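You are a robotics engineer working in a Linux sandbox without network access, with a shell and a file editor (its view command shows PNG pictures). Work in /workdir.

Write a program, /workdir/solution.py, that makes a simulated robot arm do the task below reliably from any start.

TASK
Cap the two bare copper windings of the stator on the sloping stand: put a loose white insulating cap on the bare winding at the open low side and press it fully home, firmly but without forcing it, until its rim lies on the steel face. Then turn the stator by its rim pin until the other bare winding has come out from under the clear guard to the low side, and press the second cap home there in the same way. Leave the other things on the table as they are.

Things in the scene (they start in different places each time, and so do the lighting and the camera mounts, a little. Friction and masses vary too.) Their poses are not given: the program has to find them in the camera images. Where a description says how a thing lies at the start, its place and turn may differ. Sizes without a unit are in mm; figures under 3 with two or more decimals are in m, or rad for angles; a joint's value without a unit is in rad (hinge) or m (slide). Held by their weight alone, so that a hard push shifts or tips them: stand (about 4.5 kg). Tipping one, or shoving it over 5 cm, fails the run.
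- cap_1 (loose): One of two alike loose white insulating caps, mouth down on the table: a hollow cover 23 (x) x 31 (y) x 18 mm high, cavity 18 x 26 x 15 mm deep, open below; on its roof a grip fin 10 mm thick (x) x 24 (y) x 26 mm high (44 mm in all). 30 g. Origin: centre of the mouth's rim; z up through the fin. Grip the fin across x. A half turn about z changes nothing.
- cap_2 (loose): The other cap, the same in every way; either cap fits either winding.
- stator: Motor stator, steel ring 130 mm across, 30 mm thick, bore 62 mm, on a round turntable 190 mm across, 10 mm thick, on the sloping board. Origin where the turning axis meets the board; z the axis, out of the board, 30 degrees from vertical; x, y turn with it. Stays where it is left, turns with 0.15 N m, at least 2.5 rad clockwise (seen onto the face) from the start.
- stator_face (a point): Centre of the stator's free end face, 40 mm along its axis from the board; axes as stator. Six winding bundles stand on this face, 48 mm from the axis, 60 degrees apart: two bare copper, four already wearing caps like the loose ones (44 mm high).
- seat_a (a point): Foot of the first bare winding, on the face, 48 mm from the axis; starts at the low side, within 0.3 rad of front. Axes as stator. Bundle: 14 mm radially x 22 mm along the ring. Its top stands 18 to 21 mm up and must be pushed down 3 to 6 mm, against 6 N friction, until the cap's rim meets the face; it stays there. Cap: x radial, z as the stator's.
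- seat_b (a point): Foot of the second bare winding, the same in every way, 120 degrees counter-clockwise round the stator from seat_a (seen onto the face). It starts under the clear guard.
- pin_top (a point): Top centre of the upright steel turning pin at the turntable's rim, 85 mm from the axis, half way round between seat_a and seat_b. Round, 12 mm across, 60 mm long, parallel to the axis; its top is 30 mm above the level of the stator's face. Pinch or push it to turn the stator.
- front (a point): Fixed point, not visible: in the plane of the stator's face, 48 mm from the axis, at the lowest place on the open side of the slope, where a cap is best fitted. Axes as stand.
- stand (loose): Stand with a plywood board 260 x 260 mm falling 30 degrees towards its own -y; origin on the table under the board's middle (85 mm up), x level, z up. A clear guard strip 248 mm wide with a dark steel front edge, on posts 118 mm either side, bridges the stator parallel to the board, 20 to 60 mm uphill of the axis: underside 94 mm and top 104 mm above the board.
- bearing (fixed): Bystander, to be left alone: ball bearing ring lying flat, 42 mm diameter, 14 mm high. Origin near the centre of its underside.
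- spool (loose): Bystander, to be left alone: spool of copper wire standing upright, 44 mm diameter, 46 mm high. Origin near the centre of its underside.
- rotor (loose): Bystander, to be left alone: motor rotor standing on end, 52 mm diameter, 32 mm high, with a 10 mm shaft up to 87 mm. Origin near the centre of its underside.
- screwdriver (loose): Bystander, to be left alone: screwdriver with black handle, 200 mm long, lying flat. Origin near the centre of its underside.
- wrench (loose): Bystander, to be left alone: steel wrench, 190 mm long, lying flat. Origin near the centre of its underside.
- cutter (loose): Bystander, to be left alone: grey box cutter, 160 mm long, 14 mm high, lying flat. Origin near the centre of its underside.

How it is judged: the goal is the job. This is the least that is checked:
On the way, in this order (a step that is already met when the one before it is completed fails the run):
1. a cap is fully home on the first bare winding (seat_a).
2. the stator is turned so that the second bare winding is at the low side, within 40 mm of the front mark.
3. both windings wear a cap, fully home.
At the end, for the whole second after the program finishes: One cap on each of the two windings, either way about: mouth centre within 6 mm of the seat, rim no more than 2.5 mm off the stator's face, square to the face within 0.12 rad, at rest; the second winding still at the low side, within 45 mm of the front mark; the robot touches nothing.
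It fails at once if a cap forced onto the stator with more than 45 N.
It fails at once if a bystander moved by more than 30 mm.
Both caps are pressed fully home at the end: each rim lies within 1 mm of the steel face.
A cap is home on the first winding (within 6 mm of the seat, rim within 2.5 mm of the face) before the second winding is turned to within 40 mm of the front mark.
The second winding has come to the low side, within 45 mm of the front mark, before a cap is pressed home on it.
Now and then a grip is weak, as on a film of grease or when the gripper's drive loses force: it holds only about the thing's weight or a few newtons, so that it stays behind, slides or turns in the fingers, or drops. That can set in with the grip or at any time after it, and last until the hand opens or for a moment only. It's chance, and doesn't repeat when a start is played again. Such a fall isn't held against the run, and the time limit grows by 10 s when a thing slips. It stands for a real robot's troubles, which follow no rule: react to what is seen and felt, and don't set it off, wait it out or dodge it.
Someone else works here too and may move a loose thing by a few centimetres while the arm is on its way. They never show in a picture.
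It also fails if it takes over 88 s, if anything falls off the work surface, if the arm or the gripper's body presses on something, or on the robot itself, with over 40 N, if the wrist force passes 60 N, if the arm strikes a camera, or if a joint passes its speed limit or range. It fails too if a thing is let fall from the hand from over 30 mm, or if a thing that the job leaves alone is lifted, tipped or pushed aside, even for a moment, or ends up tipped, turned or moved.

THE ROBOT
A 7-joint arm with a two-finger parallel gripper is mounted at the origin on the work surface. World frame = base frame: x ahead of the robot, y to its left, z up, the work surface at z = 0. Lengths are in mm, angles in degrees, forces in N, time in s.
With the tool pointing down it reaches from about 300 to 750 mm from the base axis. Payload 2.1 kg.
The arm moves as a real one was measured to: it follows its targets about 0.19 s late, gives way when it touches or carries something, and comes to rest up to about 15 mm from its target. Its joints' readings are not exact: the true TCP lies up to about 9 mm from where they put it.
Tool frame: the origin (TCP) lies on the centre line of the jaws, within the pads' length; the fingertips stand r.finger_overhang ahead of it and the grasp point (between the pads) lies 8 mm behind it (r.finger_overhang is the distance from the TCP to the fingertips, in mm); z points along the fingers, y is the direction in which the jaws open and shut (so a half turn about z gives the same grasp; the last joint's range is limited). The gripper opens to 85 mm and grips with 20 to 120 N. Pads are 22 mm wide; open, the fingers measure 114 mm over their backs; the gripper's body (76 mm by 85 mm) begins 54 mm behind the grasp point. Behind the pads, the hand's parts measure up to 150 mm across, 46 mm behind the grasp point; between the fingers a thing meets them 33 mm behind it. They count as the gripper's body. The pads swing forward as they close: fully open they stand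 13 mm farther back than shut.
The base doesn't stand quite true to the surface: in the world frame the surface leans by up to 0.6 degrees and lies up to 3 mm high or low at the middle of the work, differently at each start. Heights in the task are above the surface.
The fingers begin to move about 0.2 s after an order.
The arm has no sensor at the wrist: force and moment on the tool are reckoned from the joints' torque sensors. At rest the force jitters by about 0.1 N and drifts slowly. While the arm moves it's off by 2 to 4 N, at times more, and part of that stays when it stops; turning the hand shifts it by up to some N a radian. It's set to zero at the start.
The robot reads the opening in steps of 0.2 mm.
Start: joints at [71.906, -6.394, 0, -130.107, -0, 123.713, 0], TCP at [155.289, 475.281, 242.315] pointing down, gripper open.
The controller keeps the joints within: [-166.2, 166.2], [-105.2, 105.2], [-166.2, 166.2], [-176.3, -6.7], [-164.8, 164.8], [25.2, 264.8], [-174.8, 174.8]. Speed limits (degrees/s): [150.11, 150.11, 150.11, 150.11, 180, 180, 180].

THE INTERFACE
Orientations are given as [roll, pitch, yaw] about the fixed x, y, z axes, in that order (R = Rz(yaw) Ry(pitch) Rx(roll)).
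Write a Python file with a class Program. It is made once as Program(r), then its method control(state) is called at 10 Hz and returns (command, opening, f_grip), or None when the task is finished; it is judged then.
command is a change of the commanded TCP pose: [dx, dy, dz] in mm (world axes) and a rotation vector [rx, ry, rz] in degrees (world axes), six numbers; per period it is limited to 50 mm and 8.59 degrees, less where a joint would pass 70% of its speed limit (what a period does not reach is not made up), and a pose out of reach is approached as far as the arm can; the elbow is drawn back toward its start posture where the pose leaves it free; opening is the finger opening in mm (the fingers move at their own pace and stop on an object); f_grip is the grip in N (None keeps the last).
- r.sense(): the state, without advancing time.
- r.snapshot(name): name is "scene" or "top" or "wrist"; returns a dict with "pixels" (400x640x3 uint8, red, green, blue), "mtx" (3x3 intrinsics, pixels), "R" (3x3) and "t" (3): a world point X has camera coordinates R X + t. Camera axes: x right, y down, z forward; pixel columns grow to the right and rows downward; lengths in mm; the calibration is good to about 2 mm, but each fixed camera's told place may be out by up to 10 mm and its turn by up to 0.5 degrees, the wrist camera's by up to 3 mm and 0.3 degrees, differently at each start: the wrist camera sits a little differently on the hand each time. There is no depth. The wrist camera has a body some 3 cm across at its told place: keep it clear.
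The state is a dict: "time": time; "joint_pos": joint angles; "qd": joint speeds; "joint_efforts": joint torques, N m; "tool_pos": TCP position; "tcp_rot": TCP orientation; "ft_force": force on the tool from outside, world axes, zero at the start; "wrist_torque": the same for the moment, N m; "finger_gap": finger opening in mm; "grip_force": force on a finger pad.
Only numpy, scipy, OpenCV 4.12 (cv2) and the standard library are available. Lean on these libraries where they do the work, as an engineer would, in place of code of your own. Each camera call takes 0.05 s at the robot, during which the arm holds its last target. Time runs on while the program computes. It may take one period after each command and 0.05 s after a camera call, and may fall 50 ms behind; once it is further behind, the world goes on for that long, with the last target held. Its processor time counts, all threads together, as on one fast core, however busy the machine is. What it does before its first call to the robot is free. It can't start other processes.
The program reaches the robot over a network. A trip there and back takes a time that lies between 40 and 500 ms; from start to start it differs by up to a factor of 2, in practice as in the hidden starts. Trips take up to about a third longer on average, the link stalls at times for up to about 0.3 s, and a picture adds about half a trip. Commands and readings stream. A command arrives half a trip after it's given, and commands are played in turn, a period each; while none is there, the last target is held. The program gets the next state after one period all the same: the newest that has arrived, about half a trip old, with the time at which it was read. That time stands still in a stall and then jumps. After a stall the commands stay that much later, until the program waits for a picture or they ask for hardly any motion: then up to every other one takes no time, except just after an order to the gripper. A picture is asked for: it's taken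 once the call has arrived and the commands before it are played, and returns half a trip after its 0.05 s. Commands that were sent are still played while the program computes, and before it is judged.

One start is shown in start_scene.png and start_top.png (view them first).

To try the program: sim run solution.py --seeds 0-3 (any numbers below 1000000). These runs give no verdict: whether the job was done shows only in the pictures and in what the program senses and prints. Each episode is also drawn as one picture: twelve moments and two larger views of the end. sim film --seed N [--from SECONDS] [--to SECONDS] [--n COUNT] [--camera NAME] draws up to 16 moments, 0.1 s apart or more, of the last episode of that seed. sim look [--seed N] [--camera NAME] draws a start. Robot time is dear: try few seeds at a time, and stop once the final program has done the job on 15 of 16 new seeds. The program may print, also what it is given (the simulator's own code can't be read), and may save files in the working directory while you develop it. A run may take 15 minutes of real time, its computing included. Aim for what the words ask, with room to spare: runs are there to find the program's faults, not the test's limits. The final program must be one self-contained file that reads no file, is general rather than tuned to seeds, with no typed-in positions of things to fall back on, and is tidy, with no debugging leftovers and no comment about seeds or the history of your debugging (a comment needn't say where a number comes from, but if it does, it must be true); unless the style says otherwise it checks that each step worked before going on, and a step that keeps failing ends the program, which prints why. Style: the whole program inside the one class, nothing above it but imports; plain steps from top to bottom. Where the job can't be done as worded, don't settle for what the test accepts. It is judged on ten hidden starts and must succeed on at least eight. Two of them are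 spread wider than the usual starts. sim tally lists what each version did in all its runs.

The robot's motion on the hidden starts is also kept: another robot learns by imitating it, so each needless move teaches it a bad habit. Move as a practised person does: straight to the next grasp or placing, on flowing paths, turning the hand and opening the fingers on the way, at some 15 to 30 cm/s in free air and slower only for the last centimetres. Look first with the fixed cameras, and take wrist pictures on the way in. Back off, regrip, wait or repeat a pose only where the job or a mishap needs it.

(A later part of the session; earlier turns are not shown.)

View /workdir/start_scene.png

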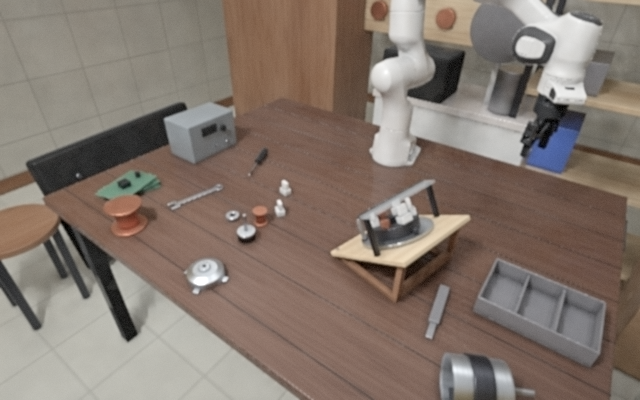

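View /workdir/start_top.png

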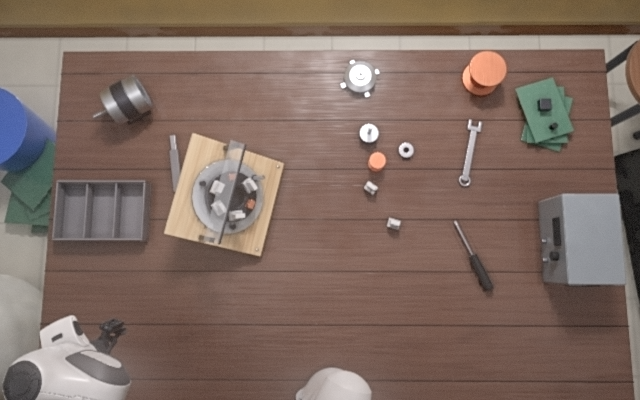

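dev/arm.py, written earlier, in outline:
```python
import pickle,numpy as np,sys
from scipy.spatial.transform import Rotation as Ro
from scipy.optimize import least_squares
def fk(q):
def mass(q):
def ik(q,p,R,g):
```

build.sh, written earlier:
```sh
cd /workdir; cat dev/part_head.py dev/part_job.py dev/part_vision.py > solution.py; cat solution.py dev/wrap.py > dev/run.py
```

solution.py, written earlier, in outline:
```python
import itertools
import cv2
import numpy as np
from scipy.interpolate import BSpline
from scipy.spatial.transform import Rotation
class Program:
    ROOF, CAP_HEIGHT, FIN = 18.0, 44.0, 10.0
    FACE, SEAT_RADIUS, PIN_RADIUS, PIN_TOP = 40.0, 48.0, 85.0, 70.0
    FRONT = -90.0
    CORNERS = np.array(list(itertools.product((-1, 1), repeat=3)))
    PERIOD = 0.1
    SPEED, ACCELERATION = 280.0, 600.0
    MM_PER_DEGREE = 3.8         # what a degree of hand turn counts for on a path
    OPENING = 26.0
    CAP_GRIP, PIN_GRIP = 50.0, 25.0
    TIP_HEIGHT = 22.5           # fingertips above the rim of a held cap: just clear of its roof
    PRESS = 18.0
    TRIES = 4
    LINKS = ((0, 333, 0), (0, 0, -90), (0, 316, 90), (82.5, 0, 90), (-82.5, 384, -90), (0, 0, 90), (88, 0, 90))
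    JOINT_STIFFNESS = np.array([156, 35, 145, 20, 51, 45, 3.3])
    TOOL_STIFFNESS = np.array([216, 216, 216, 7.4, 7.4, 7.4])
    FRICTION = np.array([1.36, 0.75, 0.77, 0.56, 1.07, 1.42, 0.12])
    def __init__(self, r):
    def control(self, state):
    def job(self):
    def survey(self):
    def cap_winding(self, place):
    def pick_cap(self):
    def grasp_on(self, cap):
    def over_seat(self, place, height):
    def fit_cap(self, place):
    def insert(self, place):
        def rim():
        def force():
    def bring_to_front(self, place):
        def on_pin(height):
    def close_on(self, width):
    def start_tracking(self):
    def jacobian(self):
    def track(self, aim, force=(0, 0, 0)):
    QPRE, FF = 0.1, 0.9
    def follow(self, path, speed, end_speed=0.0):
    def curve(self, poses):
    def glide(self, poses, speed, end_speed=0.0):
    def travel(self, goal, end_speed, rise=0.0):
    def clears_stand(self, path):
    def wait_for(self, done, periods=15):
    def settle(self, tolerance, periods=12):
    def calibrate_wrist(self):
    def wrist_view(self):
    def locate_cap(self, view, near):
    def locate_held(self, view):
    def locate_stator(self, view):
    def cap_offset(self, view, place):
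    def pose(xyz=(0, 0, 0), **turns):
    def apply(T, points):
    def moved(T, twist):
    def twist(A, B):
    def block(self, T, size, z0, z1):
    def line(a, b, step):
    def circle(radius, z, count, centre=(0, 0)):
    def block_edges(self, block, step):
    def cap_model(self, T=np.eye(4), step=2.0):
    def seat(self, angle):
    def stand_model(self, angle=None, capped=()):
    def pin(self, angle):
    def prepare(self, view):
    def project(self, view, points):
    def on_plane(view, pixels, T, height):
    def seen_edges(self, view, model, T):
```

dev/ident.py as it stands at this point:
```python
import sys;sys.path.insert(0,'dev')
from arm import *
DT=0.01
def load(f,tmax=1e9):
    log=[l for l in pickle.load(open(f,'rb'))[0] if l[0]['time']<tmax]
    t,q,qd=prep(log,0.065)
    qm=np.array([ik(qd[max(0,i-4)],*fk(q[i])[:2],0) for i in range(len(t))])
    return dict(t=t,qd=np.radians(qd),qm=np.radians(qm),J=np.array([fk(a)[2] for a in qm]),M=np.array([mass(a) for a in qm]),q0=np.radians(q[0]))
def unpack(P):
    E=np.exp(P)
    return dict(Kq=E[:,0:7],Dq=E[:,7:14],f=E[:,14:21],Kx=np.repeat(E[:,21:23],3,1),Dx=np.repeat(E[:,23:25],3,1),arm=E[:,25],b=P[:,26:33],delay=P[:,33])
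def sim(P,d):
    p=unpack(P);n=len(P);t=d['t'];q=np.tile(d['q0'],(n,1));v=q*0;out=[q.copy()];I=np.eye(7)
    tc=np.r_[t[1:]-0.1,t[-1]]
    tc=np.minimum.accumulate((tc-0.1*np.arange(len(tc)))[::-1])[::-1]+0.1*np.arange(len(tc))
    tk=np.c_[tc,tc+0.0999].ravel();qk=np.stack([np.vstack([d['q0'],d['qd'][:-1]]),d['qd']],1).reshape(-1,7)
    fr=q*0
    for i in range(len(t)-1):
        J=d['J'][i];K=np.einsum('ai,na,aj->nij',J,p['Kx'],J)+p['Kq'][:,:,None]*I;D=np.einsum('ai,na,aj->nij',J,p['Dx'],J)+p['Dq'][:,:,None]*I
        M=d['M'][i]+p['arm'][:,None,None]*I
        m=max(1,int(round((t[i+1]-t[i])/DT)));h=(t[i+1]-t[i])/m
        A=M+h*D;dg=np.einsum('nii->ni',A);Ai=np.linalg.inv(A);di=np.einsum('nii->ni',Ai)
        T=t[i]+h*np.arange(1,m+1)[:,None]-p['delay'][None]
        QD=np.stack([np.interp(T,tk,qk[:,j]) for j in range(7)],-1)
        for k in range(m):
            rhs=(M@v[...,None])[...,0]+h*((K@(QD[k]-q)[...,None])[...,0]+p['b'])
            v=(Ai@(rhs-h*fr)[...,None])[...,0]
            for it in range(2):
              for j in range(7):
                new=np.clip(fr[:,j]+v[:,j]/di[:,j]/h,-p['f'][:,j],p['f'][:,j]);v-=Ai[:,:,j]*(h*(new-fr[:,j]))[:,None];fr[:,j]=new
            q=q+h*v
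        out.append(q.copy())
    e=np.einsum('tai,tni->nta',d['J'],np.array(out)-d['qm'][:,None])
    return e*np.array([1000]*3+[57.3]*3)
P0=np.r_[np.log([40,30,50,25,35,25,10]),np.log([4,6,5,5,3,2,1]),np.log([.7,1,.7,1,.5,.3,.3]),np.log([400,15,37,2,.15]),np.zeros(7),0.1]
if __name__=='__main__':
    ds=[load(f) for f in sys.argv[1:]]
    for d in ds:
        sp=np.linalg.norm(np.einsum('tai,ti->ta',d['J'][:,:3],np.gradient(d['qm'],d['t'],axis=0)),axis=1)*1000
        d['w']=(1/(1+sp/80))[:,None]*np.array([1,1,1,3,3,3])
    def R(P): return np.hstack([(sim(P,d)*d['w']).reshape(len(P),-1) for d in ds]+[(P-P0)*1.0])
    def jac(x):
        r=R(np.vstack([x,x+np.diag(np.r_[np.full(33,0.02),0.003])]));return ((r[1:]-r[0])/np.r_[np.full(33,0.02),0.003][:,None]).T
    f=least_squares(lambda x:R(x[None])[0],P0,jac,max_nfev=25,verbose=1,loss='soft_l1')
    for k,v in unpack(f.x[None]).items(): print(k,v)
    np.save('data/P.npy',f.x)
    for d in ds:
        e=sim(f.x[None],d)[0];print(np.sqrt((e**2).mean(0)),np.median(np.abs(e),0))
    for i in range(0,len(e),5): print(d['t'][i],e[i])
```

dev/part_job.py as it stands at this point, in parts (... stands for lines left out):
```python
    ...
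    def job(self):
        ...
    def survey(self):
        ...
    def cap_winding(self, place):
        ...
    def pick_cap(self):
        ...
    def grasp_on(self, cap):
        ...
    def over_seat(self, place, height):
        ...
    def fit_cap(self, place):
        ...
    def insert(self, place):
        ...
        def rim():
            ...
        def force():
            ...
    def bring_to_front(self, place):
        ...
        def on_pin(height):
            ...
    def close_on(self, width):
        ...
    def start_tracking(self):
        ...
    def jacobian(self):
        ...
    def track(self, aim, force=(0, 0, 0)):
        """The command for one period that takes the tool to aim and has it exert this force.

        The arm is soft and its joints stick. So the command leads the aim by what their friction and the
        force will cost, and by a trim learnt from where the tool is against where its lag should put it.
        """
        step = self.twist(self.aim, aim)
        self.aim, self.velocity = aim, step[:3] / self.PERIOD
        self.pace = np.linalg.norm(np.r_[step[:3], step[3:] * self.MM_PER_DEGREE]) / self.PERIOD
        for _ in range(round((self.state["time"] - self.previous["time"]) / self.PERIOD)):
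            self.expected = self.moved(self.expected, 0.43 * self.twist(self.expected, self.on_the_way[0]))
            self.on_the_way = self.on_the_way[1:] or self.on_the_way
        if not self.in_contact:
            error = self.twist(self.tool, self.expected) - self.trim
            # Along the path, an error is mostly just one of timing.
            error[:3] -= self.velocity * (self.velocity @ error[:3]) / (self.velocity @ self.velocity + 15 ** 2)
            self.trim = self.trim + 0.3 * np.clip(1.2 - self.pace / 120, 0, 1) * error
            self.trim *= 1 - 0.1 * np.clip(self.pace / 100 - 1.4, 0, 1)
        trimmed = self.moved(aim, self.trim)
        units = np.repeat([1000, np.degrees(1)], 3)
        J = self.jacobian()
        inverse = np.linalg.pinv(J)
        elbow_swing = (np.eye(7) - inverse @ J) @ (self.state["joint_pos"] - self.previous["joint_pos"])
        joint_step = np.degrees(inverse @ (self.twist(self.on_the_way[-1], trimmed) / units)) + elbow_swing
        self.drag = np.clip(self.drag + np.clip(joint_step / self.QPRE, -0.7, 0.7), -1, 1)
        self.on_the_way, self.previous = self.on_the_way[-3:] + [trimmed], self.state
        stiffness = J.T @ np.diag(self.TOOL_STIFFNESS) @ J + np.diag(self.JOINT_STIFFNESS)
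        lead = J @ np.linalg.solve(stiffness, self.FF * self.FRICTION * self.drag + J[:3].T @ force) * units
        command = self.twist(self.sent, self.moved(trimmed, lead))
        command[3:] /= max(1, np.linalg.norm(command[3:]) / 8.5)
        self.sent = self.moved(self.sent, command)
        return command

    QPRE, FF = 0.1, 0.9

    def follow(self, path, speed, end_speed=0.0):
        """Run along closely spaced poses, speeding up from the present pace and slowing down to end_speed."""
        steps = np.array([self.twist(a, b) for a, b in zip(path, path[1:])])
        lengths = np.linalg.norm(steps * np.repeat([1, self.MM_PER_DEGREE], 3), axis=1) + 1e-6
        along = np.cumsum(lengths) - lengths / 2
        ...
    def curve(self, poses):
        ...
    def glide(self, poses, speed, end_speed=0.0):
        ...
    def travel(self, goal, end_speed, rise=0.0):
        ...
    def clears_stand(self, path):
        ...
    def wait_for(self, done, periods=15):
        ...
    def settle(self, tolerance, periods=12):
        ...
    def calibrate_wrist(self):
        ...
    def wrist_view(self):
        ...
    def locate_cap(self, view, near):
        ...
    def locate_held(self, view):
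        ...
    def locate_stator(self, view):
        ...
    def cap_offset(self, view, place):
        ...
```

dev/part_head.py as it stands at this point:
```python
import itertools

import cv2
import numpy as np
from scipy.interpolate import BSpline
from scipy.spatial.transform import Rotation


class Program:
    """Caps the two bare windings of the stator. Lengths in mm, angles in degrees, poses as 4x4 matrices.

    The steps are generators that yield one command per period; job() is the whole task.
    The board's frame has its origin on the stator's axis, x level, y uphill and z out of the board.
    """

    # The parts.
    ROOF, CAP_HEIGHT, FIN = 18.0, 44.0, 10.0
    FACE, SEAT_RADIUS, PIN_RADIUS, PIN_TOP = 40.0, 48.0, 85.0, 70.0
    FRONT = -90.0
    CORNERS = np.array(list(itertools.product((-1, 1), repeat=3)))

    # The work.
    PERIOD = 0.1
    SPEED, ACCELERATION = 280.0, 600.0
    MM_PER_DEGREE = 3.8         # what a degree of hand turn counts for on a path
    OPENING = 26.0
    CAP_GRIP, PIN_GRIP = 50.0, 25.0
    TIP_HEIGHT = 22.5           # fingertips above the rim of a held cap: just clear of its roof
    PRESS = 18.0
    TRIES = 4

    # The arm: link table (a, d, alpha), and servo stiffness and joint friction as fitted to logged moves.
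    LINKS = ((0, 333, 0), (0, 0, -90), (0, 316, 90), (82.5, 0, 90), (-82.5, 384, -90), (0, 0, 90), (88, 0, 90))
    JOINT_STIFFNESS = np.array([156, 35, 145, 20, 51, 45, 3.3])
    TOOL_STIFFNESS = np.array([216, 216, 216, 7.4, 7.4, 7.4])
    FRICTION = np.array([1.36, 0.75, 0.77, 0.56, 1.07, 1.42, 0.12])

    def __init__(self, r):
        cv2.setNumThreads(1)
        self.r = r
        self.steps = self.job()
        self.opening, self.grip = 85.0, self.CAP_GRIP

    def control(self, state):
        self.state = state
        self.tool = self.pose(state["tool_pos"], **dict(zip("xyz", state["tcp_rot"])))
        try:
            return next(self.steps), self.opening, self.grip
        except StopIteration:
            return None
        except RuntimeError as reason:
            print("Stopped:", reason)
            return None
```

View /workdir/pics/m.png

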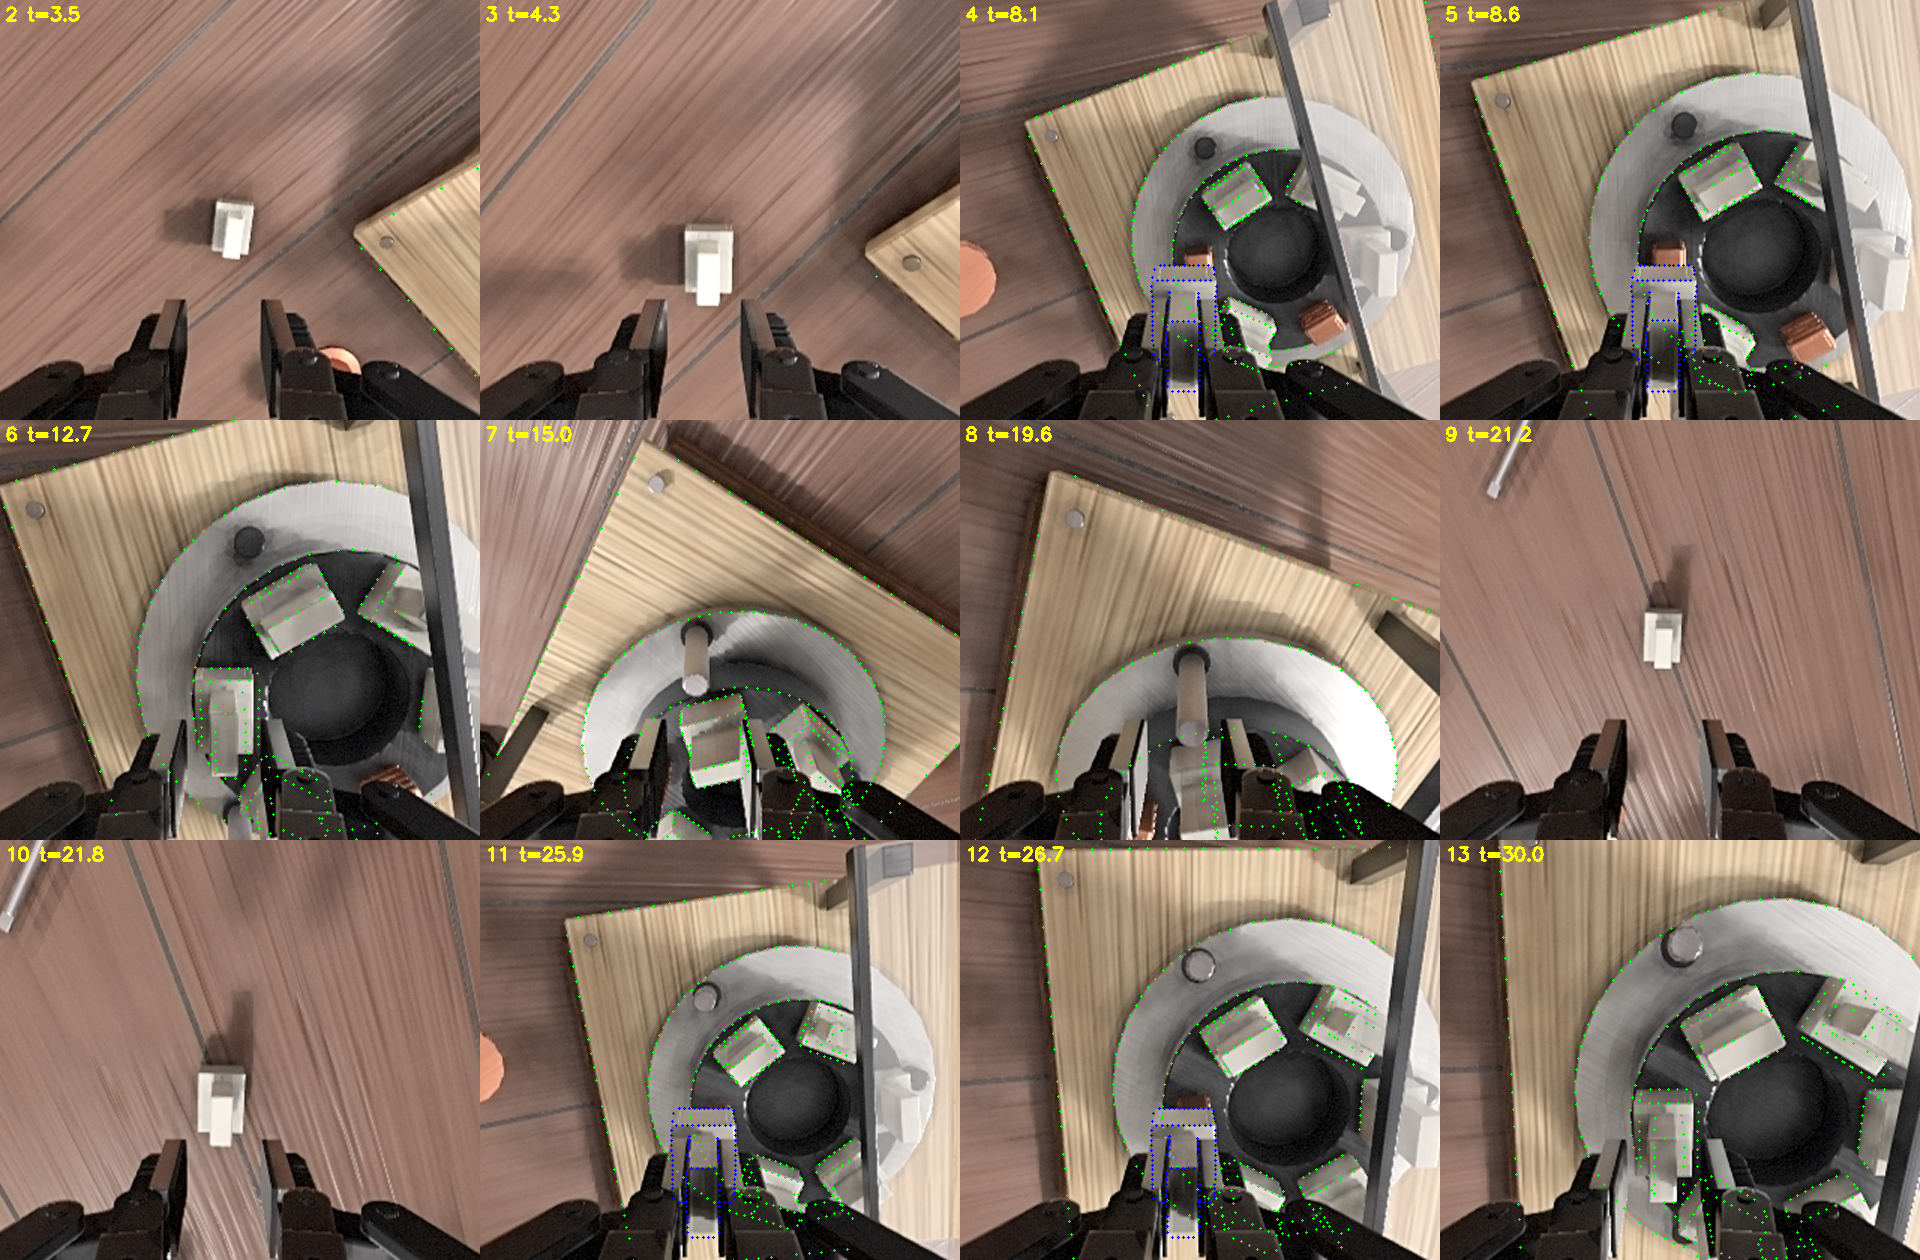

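```bash
cd /workdir; python3 - <<'E'
s=open('dev/ident.py').read()
s=s.replace("    return dict(t=t,","    ic=np.array([len(l)>5 and l[5] for l in log],float);ic=np.convolve(ic,np.ones(14))[:len(t)]>0\n    return dict(ok=~ic,t=t,")
s=s.replace("(1/(1+sp/80))[:,None]","(d['ok']/(1+sp/80))[:,None]").replace("    for i in range(0,len(e),5): print(d['t'][i],e[i])\n","").replace("e=sim(f.x[None],d)[0];","e=sim(f.x[None],d)[0][d['ok']];")
s=s.replace("q,qd=prep(log,0.065)","q,qd=prep(log,G)").replace("DT=0.01","DT=0.01\nimport os;G=float(os.environ.get('G',0.065))").replace("np.save('data/P.npy'","np.save('data/P%g.npy'%G")
open('dev/ident.py','w').write(s)
E
for g in 0.055 0.065 0.08; do (G=$g OMP_NUM_THREADS=1 python3 dev/ident.py data/p1_4203.pkl data/r_4203.pkl > /tmp/id$g.txt &) ; done; sleep 75; tail -n 12 /tmp/id0*.txt
```

```text
==> /tmp/id0.055.txt <==
The maximum number of function evaluations is exceeded.
Function evaluations 25, initial cost 1.7551e+03, final cost 3.6036e+02, first-order optimality 5.51e-01.
Kq [[ 89.91  36.81 170.63  19.75  94.4   51.2    5.  ]]
Dq [[11.02  6.7  19.23  4.43 11.3   5.21  0.58]]
f [[0.88 0.84 1.41 0.64 1.97 1.55 0.16]]
Kx [[275.71 275.71 275.71   7.47   7.47   7.47]]
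Dx [[25.38 25.38 25.38  0.99  0.99  0.99]]
arm [0.03]
b [[ 0.45  0.75 -0.07 -0.84 -0.17  0.39  0.01]]
delay [0.12]
[1.82 1.37 0.98 0.2  0.15 0.16] [1.16 0.75 0.35 0.12 0.09 0.08]
[1.89 1.63 2.9  0.35 0.21 0.31] [0.92 1.1  0.94 0.21 0.1  0.1 ]

==> /tmp/id0.065.txt <==
The maximum number of function evaluations is exceeded.
Function evaluations 25, initial cost 1.7450e+03, final cost 3.5722e+02, first-order optimality 7.22e-01.
Kq [[ 91.94  35.54 159.73  18.11  79.07  46.61   4.48]]
Dq [[11.68  6.62 19.09  4.22  9.82  4.94  0.56]]
f [[0.95 0.82 1.36 0.6  1.64 1.41 0.14]]
Kx [[260.75 260.75 260.75   6.97   6.97   6.97]]
Dx [[25.07 25.07 25.07  0.96  0.96  0.96]]
arm [0.04]
b [[ 0.5   0.72 -0.2  -0.78 -0.19  0.33  0.02]]
delay [0.12]
[1.77 1.38 0.95 0.19 0.15 0.14] [1.18 0.78 0.35 0.1  0.09 0.09]
[1.9  1.62 2.92 0.35 0.21 0.3 ] [0.97 1.11 0.95 0.21 0.11 0.09]

==> /tmp/id0.08.txt <==
The maximum number of function evaluations is exceeded.
Function evaluations 25, initial cost 1.7453e+03, final cost 3.7180e+02, first-order optimality 1.39e+01.
Kq [[ 81.54  34.67 152.53  17.46  99.07  42.44   7.3 ]]
Dq [[10.78  6.61 18.39  4.16 13.04  4.59  0.97]]
f [[0.94 0.81 1.45 0.59 1.8  1.32 0.17]]
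Kx [[254.01 254.01 254.01   6.98   6.98   6.98]]
Dx [[25.7  25.7  25.7   0.99  0.99  0.99]]
arm [0.06]
b [[ 0.33  0.7  -0.03 -0.75 -0.36  0.28  0.03]]
delay [0.11]
[1.75 1.45 0.93 0.21 0.17 0.18] [1.14 0.79 0.36 0.16 0.09 0.09]
[1.88 1.58 2.92 0.36 0.21 0.33] [1.   1.   0.96 0.21 0.14 0.11]
```

```bash
cd /workdir; python3 - <<'E'
s=open('dev/ident.py').read()
s=s.replace("    return dict(ok=~ic,","    seg=np.r_[0,np.cumsum(np.diff(t)>0.185)]\n    return dict(seg=seg,ok=~ic,")
s=s.replace("-p['delay'][None]","-p['delay'][None]-P[:,d['o']+d['seg'][i]][None]")
s=s.replace("+p['b'])","+p['b']+P[:,34:35]*J[2])")
s=s.replace("np.zeros(7),0.1]","np.zeros(7),0.1,0]")
s=s.replace("    for d in ds:\n        sp=","    for d in ds:\n        d['o']=len(P0);P0=np.r_[P0,np.zeros(d['seg'][-1]+1)]\n    H=np.r_[np.full(33,0.02),0.003,.05,np.full(len(P0)-35,.003)];W=np.r_[np.ones(35),np.full(len(P0)-35,20)]\n    for d in ds:\n        sp=")
s=s.replace("(P-P0)*1.0","(P-P0)*W").replace("np.r_[np.full(33,0.02),0.003]))","H))").replace("np.r_[np.full(33,0.02),0.003][:,None]","H[:,None]")
s=s.replace("max_nfev=25","max_nfev=25,x_scale=H").replace("    np.save(","    print(f.x[34:])\n    np.save(")
s+="    for i in range(0,len(e),3): print(d['t'][d['ok']][i],e[i])\n"
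open('dev/ident.py','w').write(s)
E
OMP_NUM_THREADS=1 python3 dev/ident.py data/p1_4203.pkl data/r_4203.pkl
```

```text
Traceback (most recent call last):
  File "/workdir/dev/ident.py", line 50, in <module>
    f=least_squares(lambda x:R(x[None])[0],P0,jac,max_nfev=25,x_scale=H,verbose=1,loss='soft_l1')
  File "/workdir/dev/ident.py", line 49, in jac
    r=R(np.vstack([x,x+np.diag(np.r_[np.full(33,0.02),0.003])]));return ((r[1:]-r[0])/H[:,None]).T
                     ~^~~~~~~~~~~~~~~~~~~~~~~~~~~~~~~~~~~~~~~
ValueError: operands could not be broadcast together with shapes (60,) (34,34)
```

```bash
cd /workdir; sed -i 's/np.diag(np.r_\[np.full(33,0.02),0.003\])/np.diag(H)/' dev/ident.py; OMP_NUM_THREADS=1 python3 dev/ident.py data/p1_4203.pkl data/r_4203.pkl
```

```text
The maximum number of function evaluations is exceeded.
Function evaluations 25, initial cost 1.7450e+03, final cost 3.0237e+02, first-order optimality 5.77e-01.
Kq [[ 95.42  35.58 116.91  18.46  79.27  43.15   5.67]]
Dq [[13.47  6.42 15.47  4.06  9.24  4.45  0.66]]
f [[1.   0.87 1.05 0.62 1.69 1.28 0.16]]
Kx [[256.54 256.54 256.54   6.6    6.6    6.6 ]]
Dx [[24.23 24.23 24.23  0.97  0.97  0.97]]
arm [0.05]
b [[ 0.08  0.07  0.51 -0.26 -0.17  0.31  0.02]]
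delay [0.12]
[-1.27 -0.   -0.01  0.07  0.   -0.    0.02 -0.    0.   -0.01  0.01  0.   -0.02  0.   -0.01 -0.01  0.05 -0.   -0.   -0.01  0.   -0.   -0.01  0.   -0.01 -0.02]
[1.92 1.29 0.74 0.19 0.15 0.18] [1.14 0.78 0.36 0.1  0.1  0.07]
[1.88 1.6  1.46 0.3  0.2  0.21] [0.92 1.01 0.77 0.22 0.12 0.08]
0.0 [ 0.  0.  0.  0. -0. -0.]
0.65 [-1.31 -0.85 -1.26 -0.15  0.03  0.05]
0.95 [-3.05 -2.77 -2.07 -0.43 -0.1  -0.06]
1.25 [-3.93 -3.17 -2.75 -0.44 -0.11 -0.19]
1.55 [-3.63 -2.28 -2.27 -0.4  -0.16 -0.14]
1.85 [-2.89 -1.46 -1.89 -0.42 -0.17 -0.05]
2.15 [-1.91 -0.7  -1.62 -0.42 -0.15  0.02]
2.45 [-0.86  0.11 -1.2  -0.33 -0.13  0.05]
2.75 [ 0.32  0.81  0.02 -0.09 -0.34 -0.02]
3.0417 [ 0.56  0.79 -0.16 -0.06 -0.23 -0.07]
3.35 [ 0.83  3.09 -0.27 -0.17 -0.16  0.32]
3.7667 [ 0.65  3.42  0.43 -0.07 -0.1   0.25]
4.0667 [ 0.46  1.55  0.7   0.   -0.34  0.21]
4.4833 [-0.63  2.08 -0.03  0.06 -0.16  0.24]
4.7833 [-0.08  2.06 -1.14  0.17 -0.27  0.07]
5.0833 [-0.12  1.62 -0.61  0.21 -0.25  0.14]
5.3833 [-0.58  1.9   0.35  0.23 -0.1   0.2 ]
5.6833 [-2.48  1.7  -0.16  0.25  0.03  0.07]
5.9833 [-2.68  1.71  0.02  0.24  0.02  0.03]
6.2833 [-1.93  1.14  0.24  0.14 -0.02  0.05]
6.5833 [-1.47  0.97 -0.37  0.13  0.03  0.04]
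6.8833 [-2.67  1.35  2.42  0.22  0.29  0.07]
7.1833 [-2.59  3.    4.74  0.52  0.    0.1 ]
7.4833 [ 1.19  4.67  4.54  0.45 -0.45  0.7 ]
7.7833 [-5.8   0.6  -1.24 -0.85 -0.04 -0.9 ]
8.0833 [-5.68 -1.21  3.15 -0.83  0.05 -1.  ]
8.5083 [-1.26  2.3   0.9   0.01  0.11  0.01]
8.925 [-0.25  2.42  0.9   0.12  0.11  0.13]
9.225 [-0.14  2.25  1.21  0.12  0.08  0.1 ]
9.525 [-1.72  1.35 -0.06  0.2   0.26 -0.01]
9.825 [-2.61  0.9  -0.76  0.28  0.34 -0.09]
10.125 [-1.76  0.83  0.26  0.22  0.17 -0.12]
13.7417 [-0.32  3.52  1.24  0.1  -0.09 -0.02]
14.0417 [-1.1   0.8  -0.43  0.02  0.   -0.07]
14.3417 [-0.65  0.23 -0.58  0.03 -0.05 -0.11]
14.6417 [-0.12  0.65 -0.22  0.01 -0.15 -0.09]
14.9417 [-0.04  0.6  -0.69  0.1  -0.33  0.03]
15.3583 [-0.01 -1.24 -2.02  0.03 -0.34 -0.07]
15.6583 [ 1.5   0.87  0.91 -0.19 -0.41 -0.09]
15.9583 [ 0.83  0.36  0.48 -0.42 -0.29  0.  ]
16.2583 [ 0.02 -0.19 -0.79 -0.4  -0.16  0.  ]
20.775 [-2.52  1.21 -1.16 -0.33  0.01 -0.09]
21.075 [ 0.25 -0.04  1.29 -0.5  -0.43  0.01]
21.4917 [-0.5   0.35 -0.02 -0.25 -0.23  0.11]
21.7917 [ 1.12  0.32  0.17 -0.29 -0.4   0.12]
22.2 [-0.24 -0.08 -0.25 -0.19 -0.19 -0.08]
22.5 [ 0.21 -0.44  0.35 -0.32 -0.27 -0.05]
22.8 [-0.7   0.4   0.07 -0.27 -0.02  0.02]
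23.1 [-2.76  0.29 -0.63 -0.28  0.05 -0.04]
23.3917 [-2.23 -0.05  0.35 -0.33 -0.05 -0.04]
23.7 [-1.   -0.13  0.83 -0.29  0.01  0.  ]
24.0 [-1.34  0.07 -0.01 -0.22  0.14  0.01]
24.3 [-2.4   0.84  0.78 -0.17  0.25  0.16]
24.6 [-3.83  2.63  0.73 -0.21  0.26  0.36]
24.9 [-2.08  1.07  2.3  -0.44 -0.04  0.1 ]
25.2 [-0.82  0.95  2.11 -0.46 -0.08 -0.04]
25.5 [-0.91  1.23  1.22 -0.31  0.07 -0.09]
25.8 [-1.12  0.33  1.05 -0.36  0.01  0.09]
26.2167 [ 0.04  0.72  2.02 -0.17  0.12 -0.17]
26.5167 [ 0.01  2.25  0.29 -0.    0.11  0.09]
26.9833 [-0.18  1.96  1.67  0.05  0.02  0.24]
27.275 [ 0.41  2.03  0.78  0.01 -0.01 -0.01]
27.5833 [-0.09  1.13  0.95  0.    0.07 -0.03]
```

```bash
cd /workdir; cat > dev/mock.py <<'E'
import sys;sys.path.insert(0,'dev');sys.path.insert(0,'.')
from arm import *
import solution,ident
from multiprocessing import Pool
PP=np.load('data/P0.065.npy')
class Arm:
    def __init__(s,q,rng):
        P=PP.copy();P[:26]+=rng.normal(0,.12,26);P[14:21]+=rng.normal(0,.15,7);P[26:33]+=rng.normal(0,.2,7)
        s.p={k:v[0] for k,v in ident.unpack(P[None]).items()};s.fz=P[34];s.q=np.radians(q);s.v=np.zeros(7);s.qd=[s.q.copy()]*4;s.fr=np.zeros(7)
        s.c=fk(q)[:2];s.t=0;s.delay=rng.uniform(.09,.17);s.rng=rng
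    def step(s,c):
        s.c=(s.c[0]+c[:3],Ro.from_rotvec(c[3:],degrees=True).as_matrix()@s.c[1]);s.qd.append(np.radians(ik(np.degrees(s.qd[-1]),*s.c,.065)))
        p=s.p;J=fk(np.degrees(s.q))[2];K=J.T@np.diag(p['Kx'])@J+np.diag(p['Kq']);D=J.T@np.diag(p['Dx'])@J+np.diag(p['Dq']);M=mass(np.degrees(s.q))+p['arm']*np.eye(7)
        h=.01;Ai=np.linalg.inv(M+h*D);Q=np.array(s.qd[-4:])
        for k in range(10):
            x=2+((k+1)*h-s.delay)/.1;i=min(int(x),2);qd=Q[i]+(x-i)*(Q[i+1]-Q[i])
            v=Ai@(M@s.v+h*(K@(qd-s.q)+p['b']+s.fz*J[2]-s.fr))
            for it in range(2):
              for j in range(7):
                n=min(max(s.fr[j]+v[j]/Ai[j,j]/h,-p['f'][j]),p['f'][j]);v-=Ai[:,j]*h*(n-s.fr[j]);s.fr[j]=n
            s.v=v;s.q=s.q+h*v
        s.t+=.1
    def state(s):
        p,R,_=fk(np.degrees(s.q));return dict(time=s.t,joint_pos=np.degrees(s.q),tool_pos=p,tcp_rot=Ro.from_matrix(R).as_euler('xyz',degrees=True),finger_gap=10,ft_force=np.zeros(3))
def trial(a):
    seed,par=a;rng=np.random.default_rng(seed)
    s=solution.Program(None)
    for k,v in par.items(): setattr(s,k,v)
    s.board=s.pose([rng.uniform(470,660),rng.uniform(70,290),85],x=30,z=rng.uniform(-20,20));s.angle=-90+rng.uniform(-17,17);s.held=s.pose([0,0,33.5])@s.pose(z=90)@s.pose(x=180)
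    G=s.pose([rng.uniform(400,680),rng.uniform(-300,-50),33],x=180,z=rng.uniform(-90,90));S=s.pose([0,0,0])@s.over_seat(0,60)
    q=Q0.copy();p0,R0,_=fk(q);T0=np.eye(4);T0[:3,:3]=R0;T0[:3,3]=p0
    for u in np.linspace(0,1,50): T=s.moved(T0,u*s.twist(T0,S));q=ik(q,T[:3,3],T[:3,:3],.065)
    arm=Arm(q,rng);res={};tr=[]
    def snap(): arm.step(np.zeros(6))
    def job():
        nonlocal G
        s.start_tracking()
        yield from s.travel(s.pose([0,0,100])@G,110);snap();G=s.pose(np.r_[rng.normal(0,6,2),0])@G
        yield from s.glide([s.pose([0,0,42])@G],130,60);snap();G=s.pose(rng.normal(0,.8,3))@G
        yield from s.glide([G],70);t=arm.t
        yield from s.settle(2.5,8)
        es=[]
        for i in range(4): yield s.track(s.aim);es.append(s.twist(s.tool,G)[:3])
        res['tg']=arm.t-t-.4;res['g']=np.linalg.norm(es[-1][:2]);res['gz']=np.abs(np.array(es)[:,2]).max()
        yield from s.travel(s.over_seat(0,72),90,110);snap();s.board=s.pose(rng.normal(0,4,3))@s.board
        yield from s.glide([s.over_seat(0,s.H2)],70,s.V2);snap();s.board=s.pose(rng.normal(0,.7,3))@s.board
        seat=s.board@s.seat(s.angle)
        for c in s.glide([s.over_seat(0,s.H2-6),s.over_seat(0,26),s.over_seat(0,-8)],s.V2,s.V2):
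            yield c;tr.append(s.twist(np.eye(4),np.linalg.inv(seat)@s.tool@s.held))
    s.steps=job();s.H2=par.get('H2',42);s.V2=par.get('V2',25)
    while True:
        c=s.control(arm.state())
        if c is None: break
        arm.step(c[0])
    tr=np.array(tr);m=(tr[:,2]<22)&(tr[:,2]>15)
    return [res['tg'],res['g'],res['gz'],np.abs(tr[m,:2]).max(),np.abs(tr[tr[:,2]<15,:2]).max(),np.linalg.norm(tr[m,3:],axis=1).max()]
if __name__=='__main__':
    with Pool(4) as pool:
        for par in eval(sys.argv[1]):
            r=np.array(pool.map(trial,[(i,par) for i in range(32)]));print(par,'mean',r.mean(0),'p90',np.percentile(r,90,axis=0),flush=True)
E
sed -i 's/0.43 \* self.twist/self.AL * self.twist/; s/self.trim + 0.3 \*/self.trim + self.GAIN */; s/QPRE, FF = 0.1, 0.9/QPRE, FF, AL, GAIN = 0.1, 0.9, 0.43, 0.3/; s/\[156, 35, 145, 20, 51, 45, 3.3\]/[95, 36, 117, 18, 79, 43, 5.7]/; s/\[216, 216, 216, 7.4, 7.4, 7.4\]/[257, 257, 257, 6.6, 6.6, 6.6]/; s/\[1.36, 0.75, 0.77, 0.56, 1.07, 1.42, 0.12\]/[1.0, 0.87, 1.05, 0.62, 1.69, 1.28, 0.16]/' dev/part_job.py dev/part_head.py; sh dev/build.sh
time OMP_NUM_THREADS=1 python3 dev/mock.py "[dict(FF=f,GAIN=g,AL=a,QPRE=q) for f,q in ((0,.1),(.6,.1),(.9,.1),(.9,.3)) for g in (.15,.3) for a in (.43,.55)]"
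```

```text
{'FF': 0, 'GAIN': 0.15, 'AL': 0.43, 'QPRE': 0.1} mean [0.68 0.85 1.63 2.04 2.2  0.61] p90 [0.8  1.33 3.28 4.59 4.21 0.94]
{'FF': 0, 'GAIN': 0.15, 'AL': 0.55, 'QPRE': 0.1} mean [0.67 0.81 2.22 1.84 2.08 0.6 ] p90 [0.8  1.39 4.29 4.66 4.32 0.85]
{'FF': 0, 'GAIN': 0.3, 'AL': 0.43, 'QPRE': 0.1} mean [0.51 1.38 1.78 1.78 1.81 0.34] p90 [0.8  2.58 3.58 3.51 3.29 0.5 ]
{'FF': 0, 'GAIN': 0.3, 'AL': 0.55, 'QPRE': 0.1} mean [0.58 1.54 2.97 2.1  2.09 0.38] p90 [0.8  2.56 5.   3.34 3.77 0.68]
{'FF': 0.6, 'GAIN': 0.15, 'AL': 0.43, 'QPRE': 0.1} mean [0.64 1.29 1.59 1.66 1.55 0.43] p90 [0.8  2.21 2.98 3.4  2.53 0.66]
{'FF': 0.6, 'GAIN': 0.15, 'AL': 0.55, 'QPRE': 0.1} mean [0.73 1.44 2.44 1.49 1.37 0.41] p90 [0.8  2.41 4.26 2.95 2.52 0.63]
{'FF': 0.6, 'GAIN': 0.3, 'AL': 0.43, 'QPRE': 0.1} mean [0.45 1.59 2.7  1.03 0.95 0.23] p90 [0.8  2.74 5.08 2.19 1.46 0.35]
{'FF': 0.6, 'GAIN': 0.3, 'AL': 0.55, 'QPRE': 0.1} mean [0.47 1.6  3.88 1.09 0.95 0.23] p90 [0.8  2.89 6.55 1.86 1.58 0.45]
{'FF': 0.9, 'GAIN': 0.15, 'AL': 0.43, 'QPRE': 0.1} mean [0.62 1.22 2.01 1.38 1.24 0.41] p90 [0.8  2.4  5.27 2.32 1.85 0.68]
{'FF': 0.9, 'GAIN': 0.15, 'AL': 0.55, 'QPRE': 0.1} mean [0.67 1.29 2.62 1.1  1.05 0.37] p90 [0.8  2.49 6.52 1.8  1.77 0.64]
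{'FF': 0.9, 'GAIN': 0.3, 'AL': 0.43, 'QPRE': 0.1} mean [0.47 1.5  3.29 1.14 1.16 0.26] p90 [0.8  2.79 5.7  1.91 2.02 0.4 ]
{'FF': 0.9, 'GAIN': 0.3, 'AL': 0.55, 'QPRE': 0.1} mean [0.51 1.46 3.93 1.06 1.13 0.21] p90 [0.8  2.55 7.11 1.82 2.05 0.35]
{'FF': 0.9, 'GAIN': 0.15, 'AL': 0.43, 'QPRE': 0.3} mean [0.72 2.14 2.11 1.64 1.38 0.42] p90 [0.8  3.14 3.18 2.75 2.33 0.67]
{'FF': 0.9, 'GAIN': 0.15, 'AL': 0.55, 'QPRE': 0.3} mean [0.72 2.19 3.14 1.35 1.16 0.38] p90 [0.8  3.33 4.52 2.41 1.7  0.61]
{'FF': 0.9, 'GAIN': 0.3, 'AL': 0.43, 'QPRE': 0.3} mean [0.57 1.98 3.36 1.36 1.19 0.27] p90 [0.8  3.37 5.66 2.27 1.95 0.43]
{'FF': 0.9, 'GAIN': 0.3, 'AL': 0.55, 'QPRE': 0.3} mean [0.57 1.81 3.85 1.28 1.2  0.24] p90 [0.8  3.46 6.77 1.89 1.95 0.43]

real	1m2.402s
user	3m52.365s
sys	0m0.145s
```

```bash
cd /workdir; python3 - <<'E'
s=open('dev/part_job.py').read()
s=s.replace("""        lead = J @ np.linalg.solve(stiffness, self.FF * self.FRICTION * self.drag + J[:3].T @ force) * units
""","""        damping = J.T @ np.diag(self.TOOL_DAMPING) @ J + np.diag(self.JOINT_DAMPING)
        torque = self.FF * self.FRICTION * self.drag + J[:3].T @ force
        torque += self.EQ * (damping - self.LAG * stiffness) @ inverse @ (step / units) / self.PERIOD
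        lead = J @ np.linalg.solve(stiffness, torque) * units
""").replace("QPRE, FF,","EQ, LAG, LEAK, TV = 1, 0.13, 0.1, 15\n    QPRE, FF,").replace("1 - 0.1 * np.clip","1 - self.LEAK * np.clip").replace("+ 15 ** 2","+ self.TV ** 2")
open('dev/part_job.py','w').write(s)
s=open('dev/part_head.py').read()
s=s.replace("    FRICTION =","    JOINT_DAMPING = np.array([13.5, 6.4, 15.5, 4.1, 9.2, 4.5, 0.66])\n    TOOL_DAMPING = np.array([24, 24, 24, 1.0, 1.0, 1.0])\n    FRICTION =")
open('dev/part_head.py','w').write(s)
E
sh dev/build.sh
time OMP_NUM_THREADS=1 python3 dev/mock.py "[dict(FF=f,GAIN=g,AL=a,QPRE=q,EQ=e,LEAK=0) for f,q in ((.7,.05),(.9,.05)) for g in (.2,.3) for a in (.38,.45) for e in (0,1)]"
```

```text
{'FF': 0.7, 'GAIN': 0.2, 'AL': 0.38, 'QPRE': 0.05, 'EQ': 0, 'LEAK': 0} mean [0.52 1.54 1.65 1.24 1.28 0.36] p90 [0.7  2.54 3.41 2.11 2.04 0.49]
{'FF': 0.7, 'GAIN': 0.2, 'AL': 0.38, 'QPRE': 0.05, 'EQ': 1, 'LEAK': 0} mean [0.55 1.37 1.69 1.17 1.2  0.35] p90 [0.7  2.33 3.5  2.01 2.03 0.51]
{'FF': 0.7, 'GAIN': 0.2, 'AL': 0.45, 'QPRE': 0.05, 'EQ': 0, 'LEAK': 0} mean [0.59 1.4  2.08 1.06 1.07 0.25] p90 [0.8  2.17 4.99 1.64 1.8  0.4 ]
{'FF': 0.7, 'GAIN': 0.2, 'AL': 0.45, 'QPRE': 0.05, 'EQ': 1, 'LEAK': 0} mean [0.55 1.21 2.49 0.89 0.92 0.22] p90 [0.8  2.02 5.23 1.29 1.35 0.34]
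{'FF': 0.7, 'GAIN': 0.3, 'AL': 0.38, 'QPRE': 0.05, 'EQ': 0, 'LEAK': 0} mean [0.45 1.69 2.47 1.08 1.15 0.31] p90 [0.79 2.62 4.81 1.74 1.87 0.47]
{'FF': 0.7, 'GAIN': 0.3, 'AL': 0.38, 'QPRE': 0.05, 'EQ': 1, 'LEAK': 0} mean [0.42 1.56 2.93 1.05 1.07 0.29] p90 [0.69 2.68 4.79 1.89 2.14 0.52]
{'FF': 0.7, 'GAIN': 0.3, 'AL': 0.45, 'QPRE': 0.05, 'EQ': 0, 'LEAK': 0} mean [0.45 1.47 3.02 0.94 0.97 0.18] p90 [0.8  2.65 5.39 1.44 1.76 0.26]
{'FF': 0.7, 'GAIN': 0.3, 'AL': 0.45, 'QPRE': 0.05, 'EQ': 1, 'LEAK': 0} mean [0.43 1.43 3.41 1.   0.98 0.18] p90 [0.8  2.22 5.49 1.65 1.63 0.3 ]
{'FF': 0.9, 'GAIN': 0.2, 'AL': 0.38, 'QPRE': 0.05, 'EQ': 0, 'LEAK': 0} mean [0.51 1.31 2.44 1.17 1.23 0.4 ] p90 [0.79 2.05 5.01 1.83 2.13 0.64]
{'FF': 0.9, 'GAIN': 0.2, 'AL': 0.38, 'QPRE': 0.05, 'EQ': 1, 'LEAK': 0} mean [0.52 1.16 2.45 1.2  1.22 0.38] p90 [0.79 2.17 4.57 1.89 1.82 0.59]
{'FF': 0.9, 'GAIN': 0.2, 'AL': 0.45, 'QPRE': 0.05, 'EQ': 0, 'LEAK': 0} mean [0.55 1.11 2.4  1.13 1.04 0.28] p90 [0.8  1.97 5.83 1.9  1.62 0.45]
{'FF': 0.9, 'GAIN': 0.2, 'AL': 0.45, 'QPRE': 0.05, 'EQ': 1, 'LEAK': 0} mean [0.53 1.   2.66 1.   1.02 0.25] p90 [0.8  1.66 5.61 1.58 1.79 0.45]
{'FF': 0.9, 'GAIN': 0.3, 'AL': 0.38, 'QPRE': 0.05, 'EQ': 0, 'LEAK': 0} mean [0.47 1.58 3.53 1.16 1.1  0.34] p90 [0.79 2.56 5.56 1.96 2.04 0.56]
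{'FF': 0.9, 'GAIN': 0.3, 'AL': 0.38, 'QPRE': 0.05, 'EQ': 1, 'LEAK': 0} mean [0.41 1.42 3.58 1.31 1.2  0.33] p90 [0.6  2.41 5.54 2.28 2.25 0.53]
{'FF': 0.9, 'GAIN': 0.3, 'AL': 0.45, 'QPRE': 0.05, 'EQ': 0, 'LEAK': 0} mean [0.44 1.52 3.44 1.15 1.09 0.21] p90 [0.8  2.53 5.71 1.95 1.95 0.29]
{'FF': 0.9, 'GAIN': 0.3, 'AL': 0.45, 'QPRE': 0.05, 'EQ': 1, 'LEAK': 0} mean [0.44 1.37 3.49 1.18 1.17 0.2 ] p90 [0.8  2.93 6.01 2.35 2.24 0.34]

real	0m56.342s
user	3m35.587s
sys	0m0.148s
```

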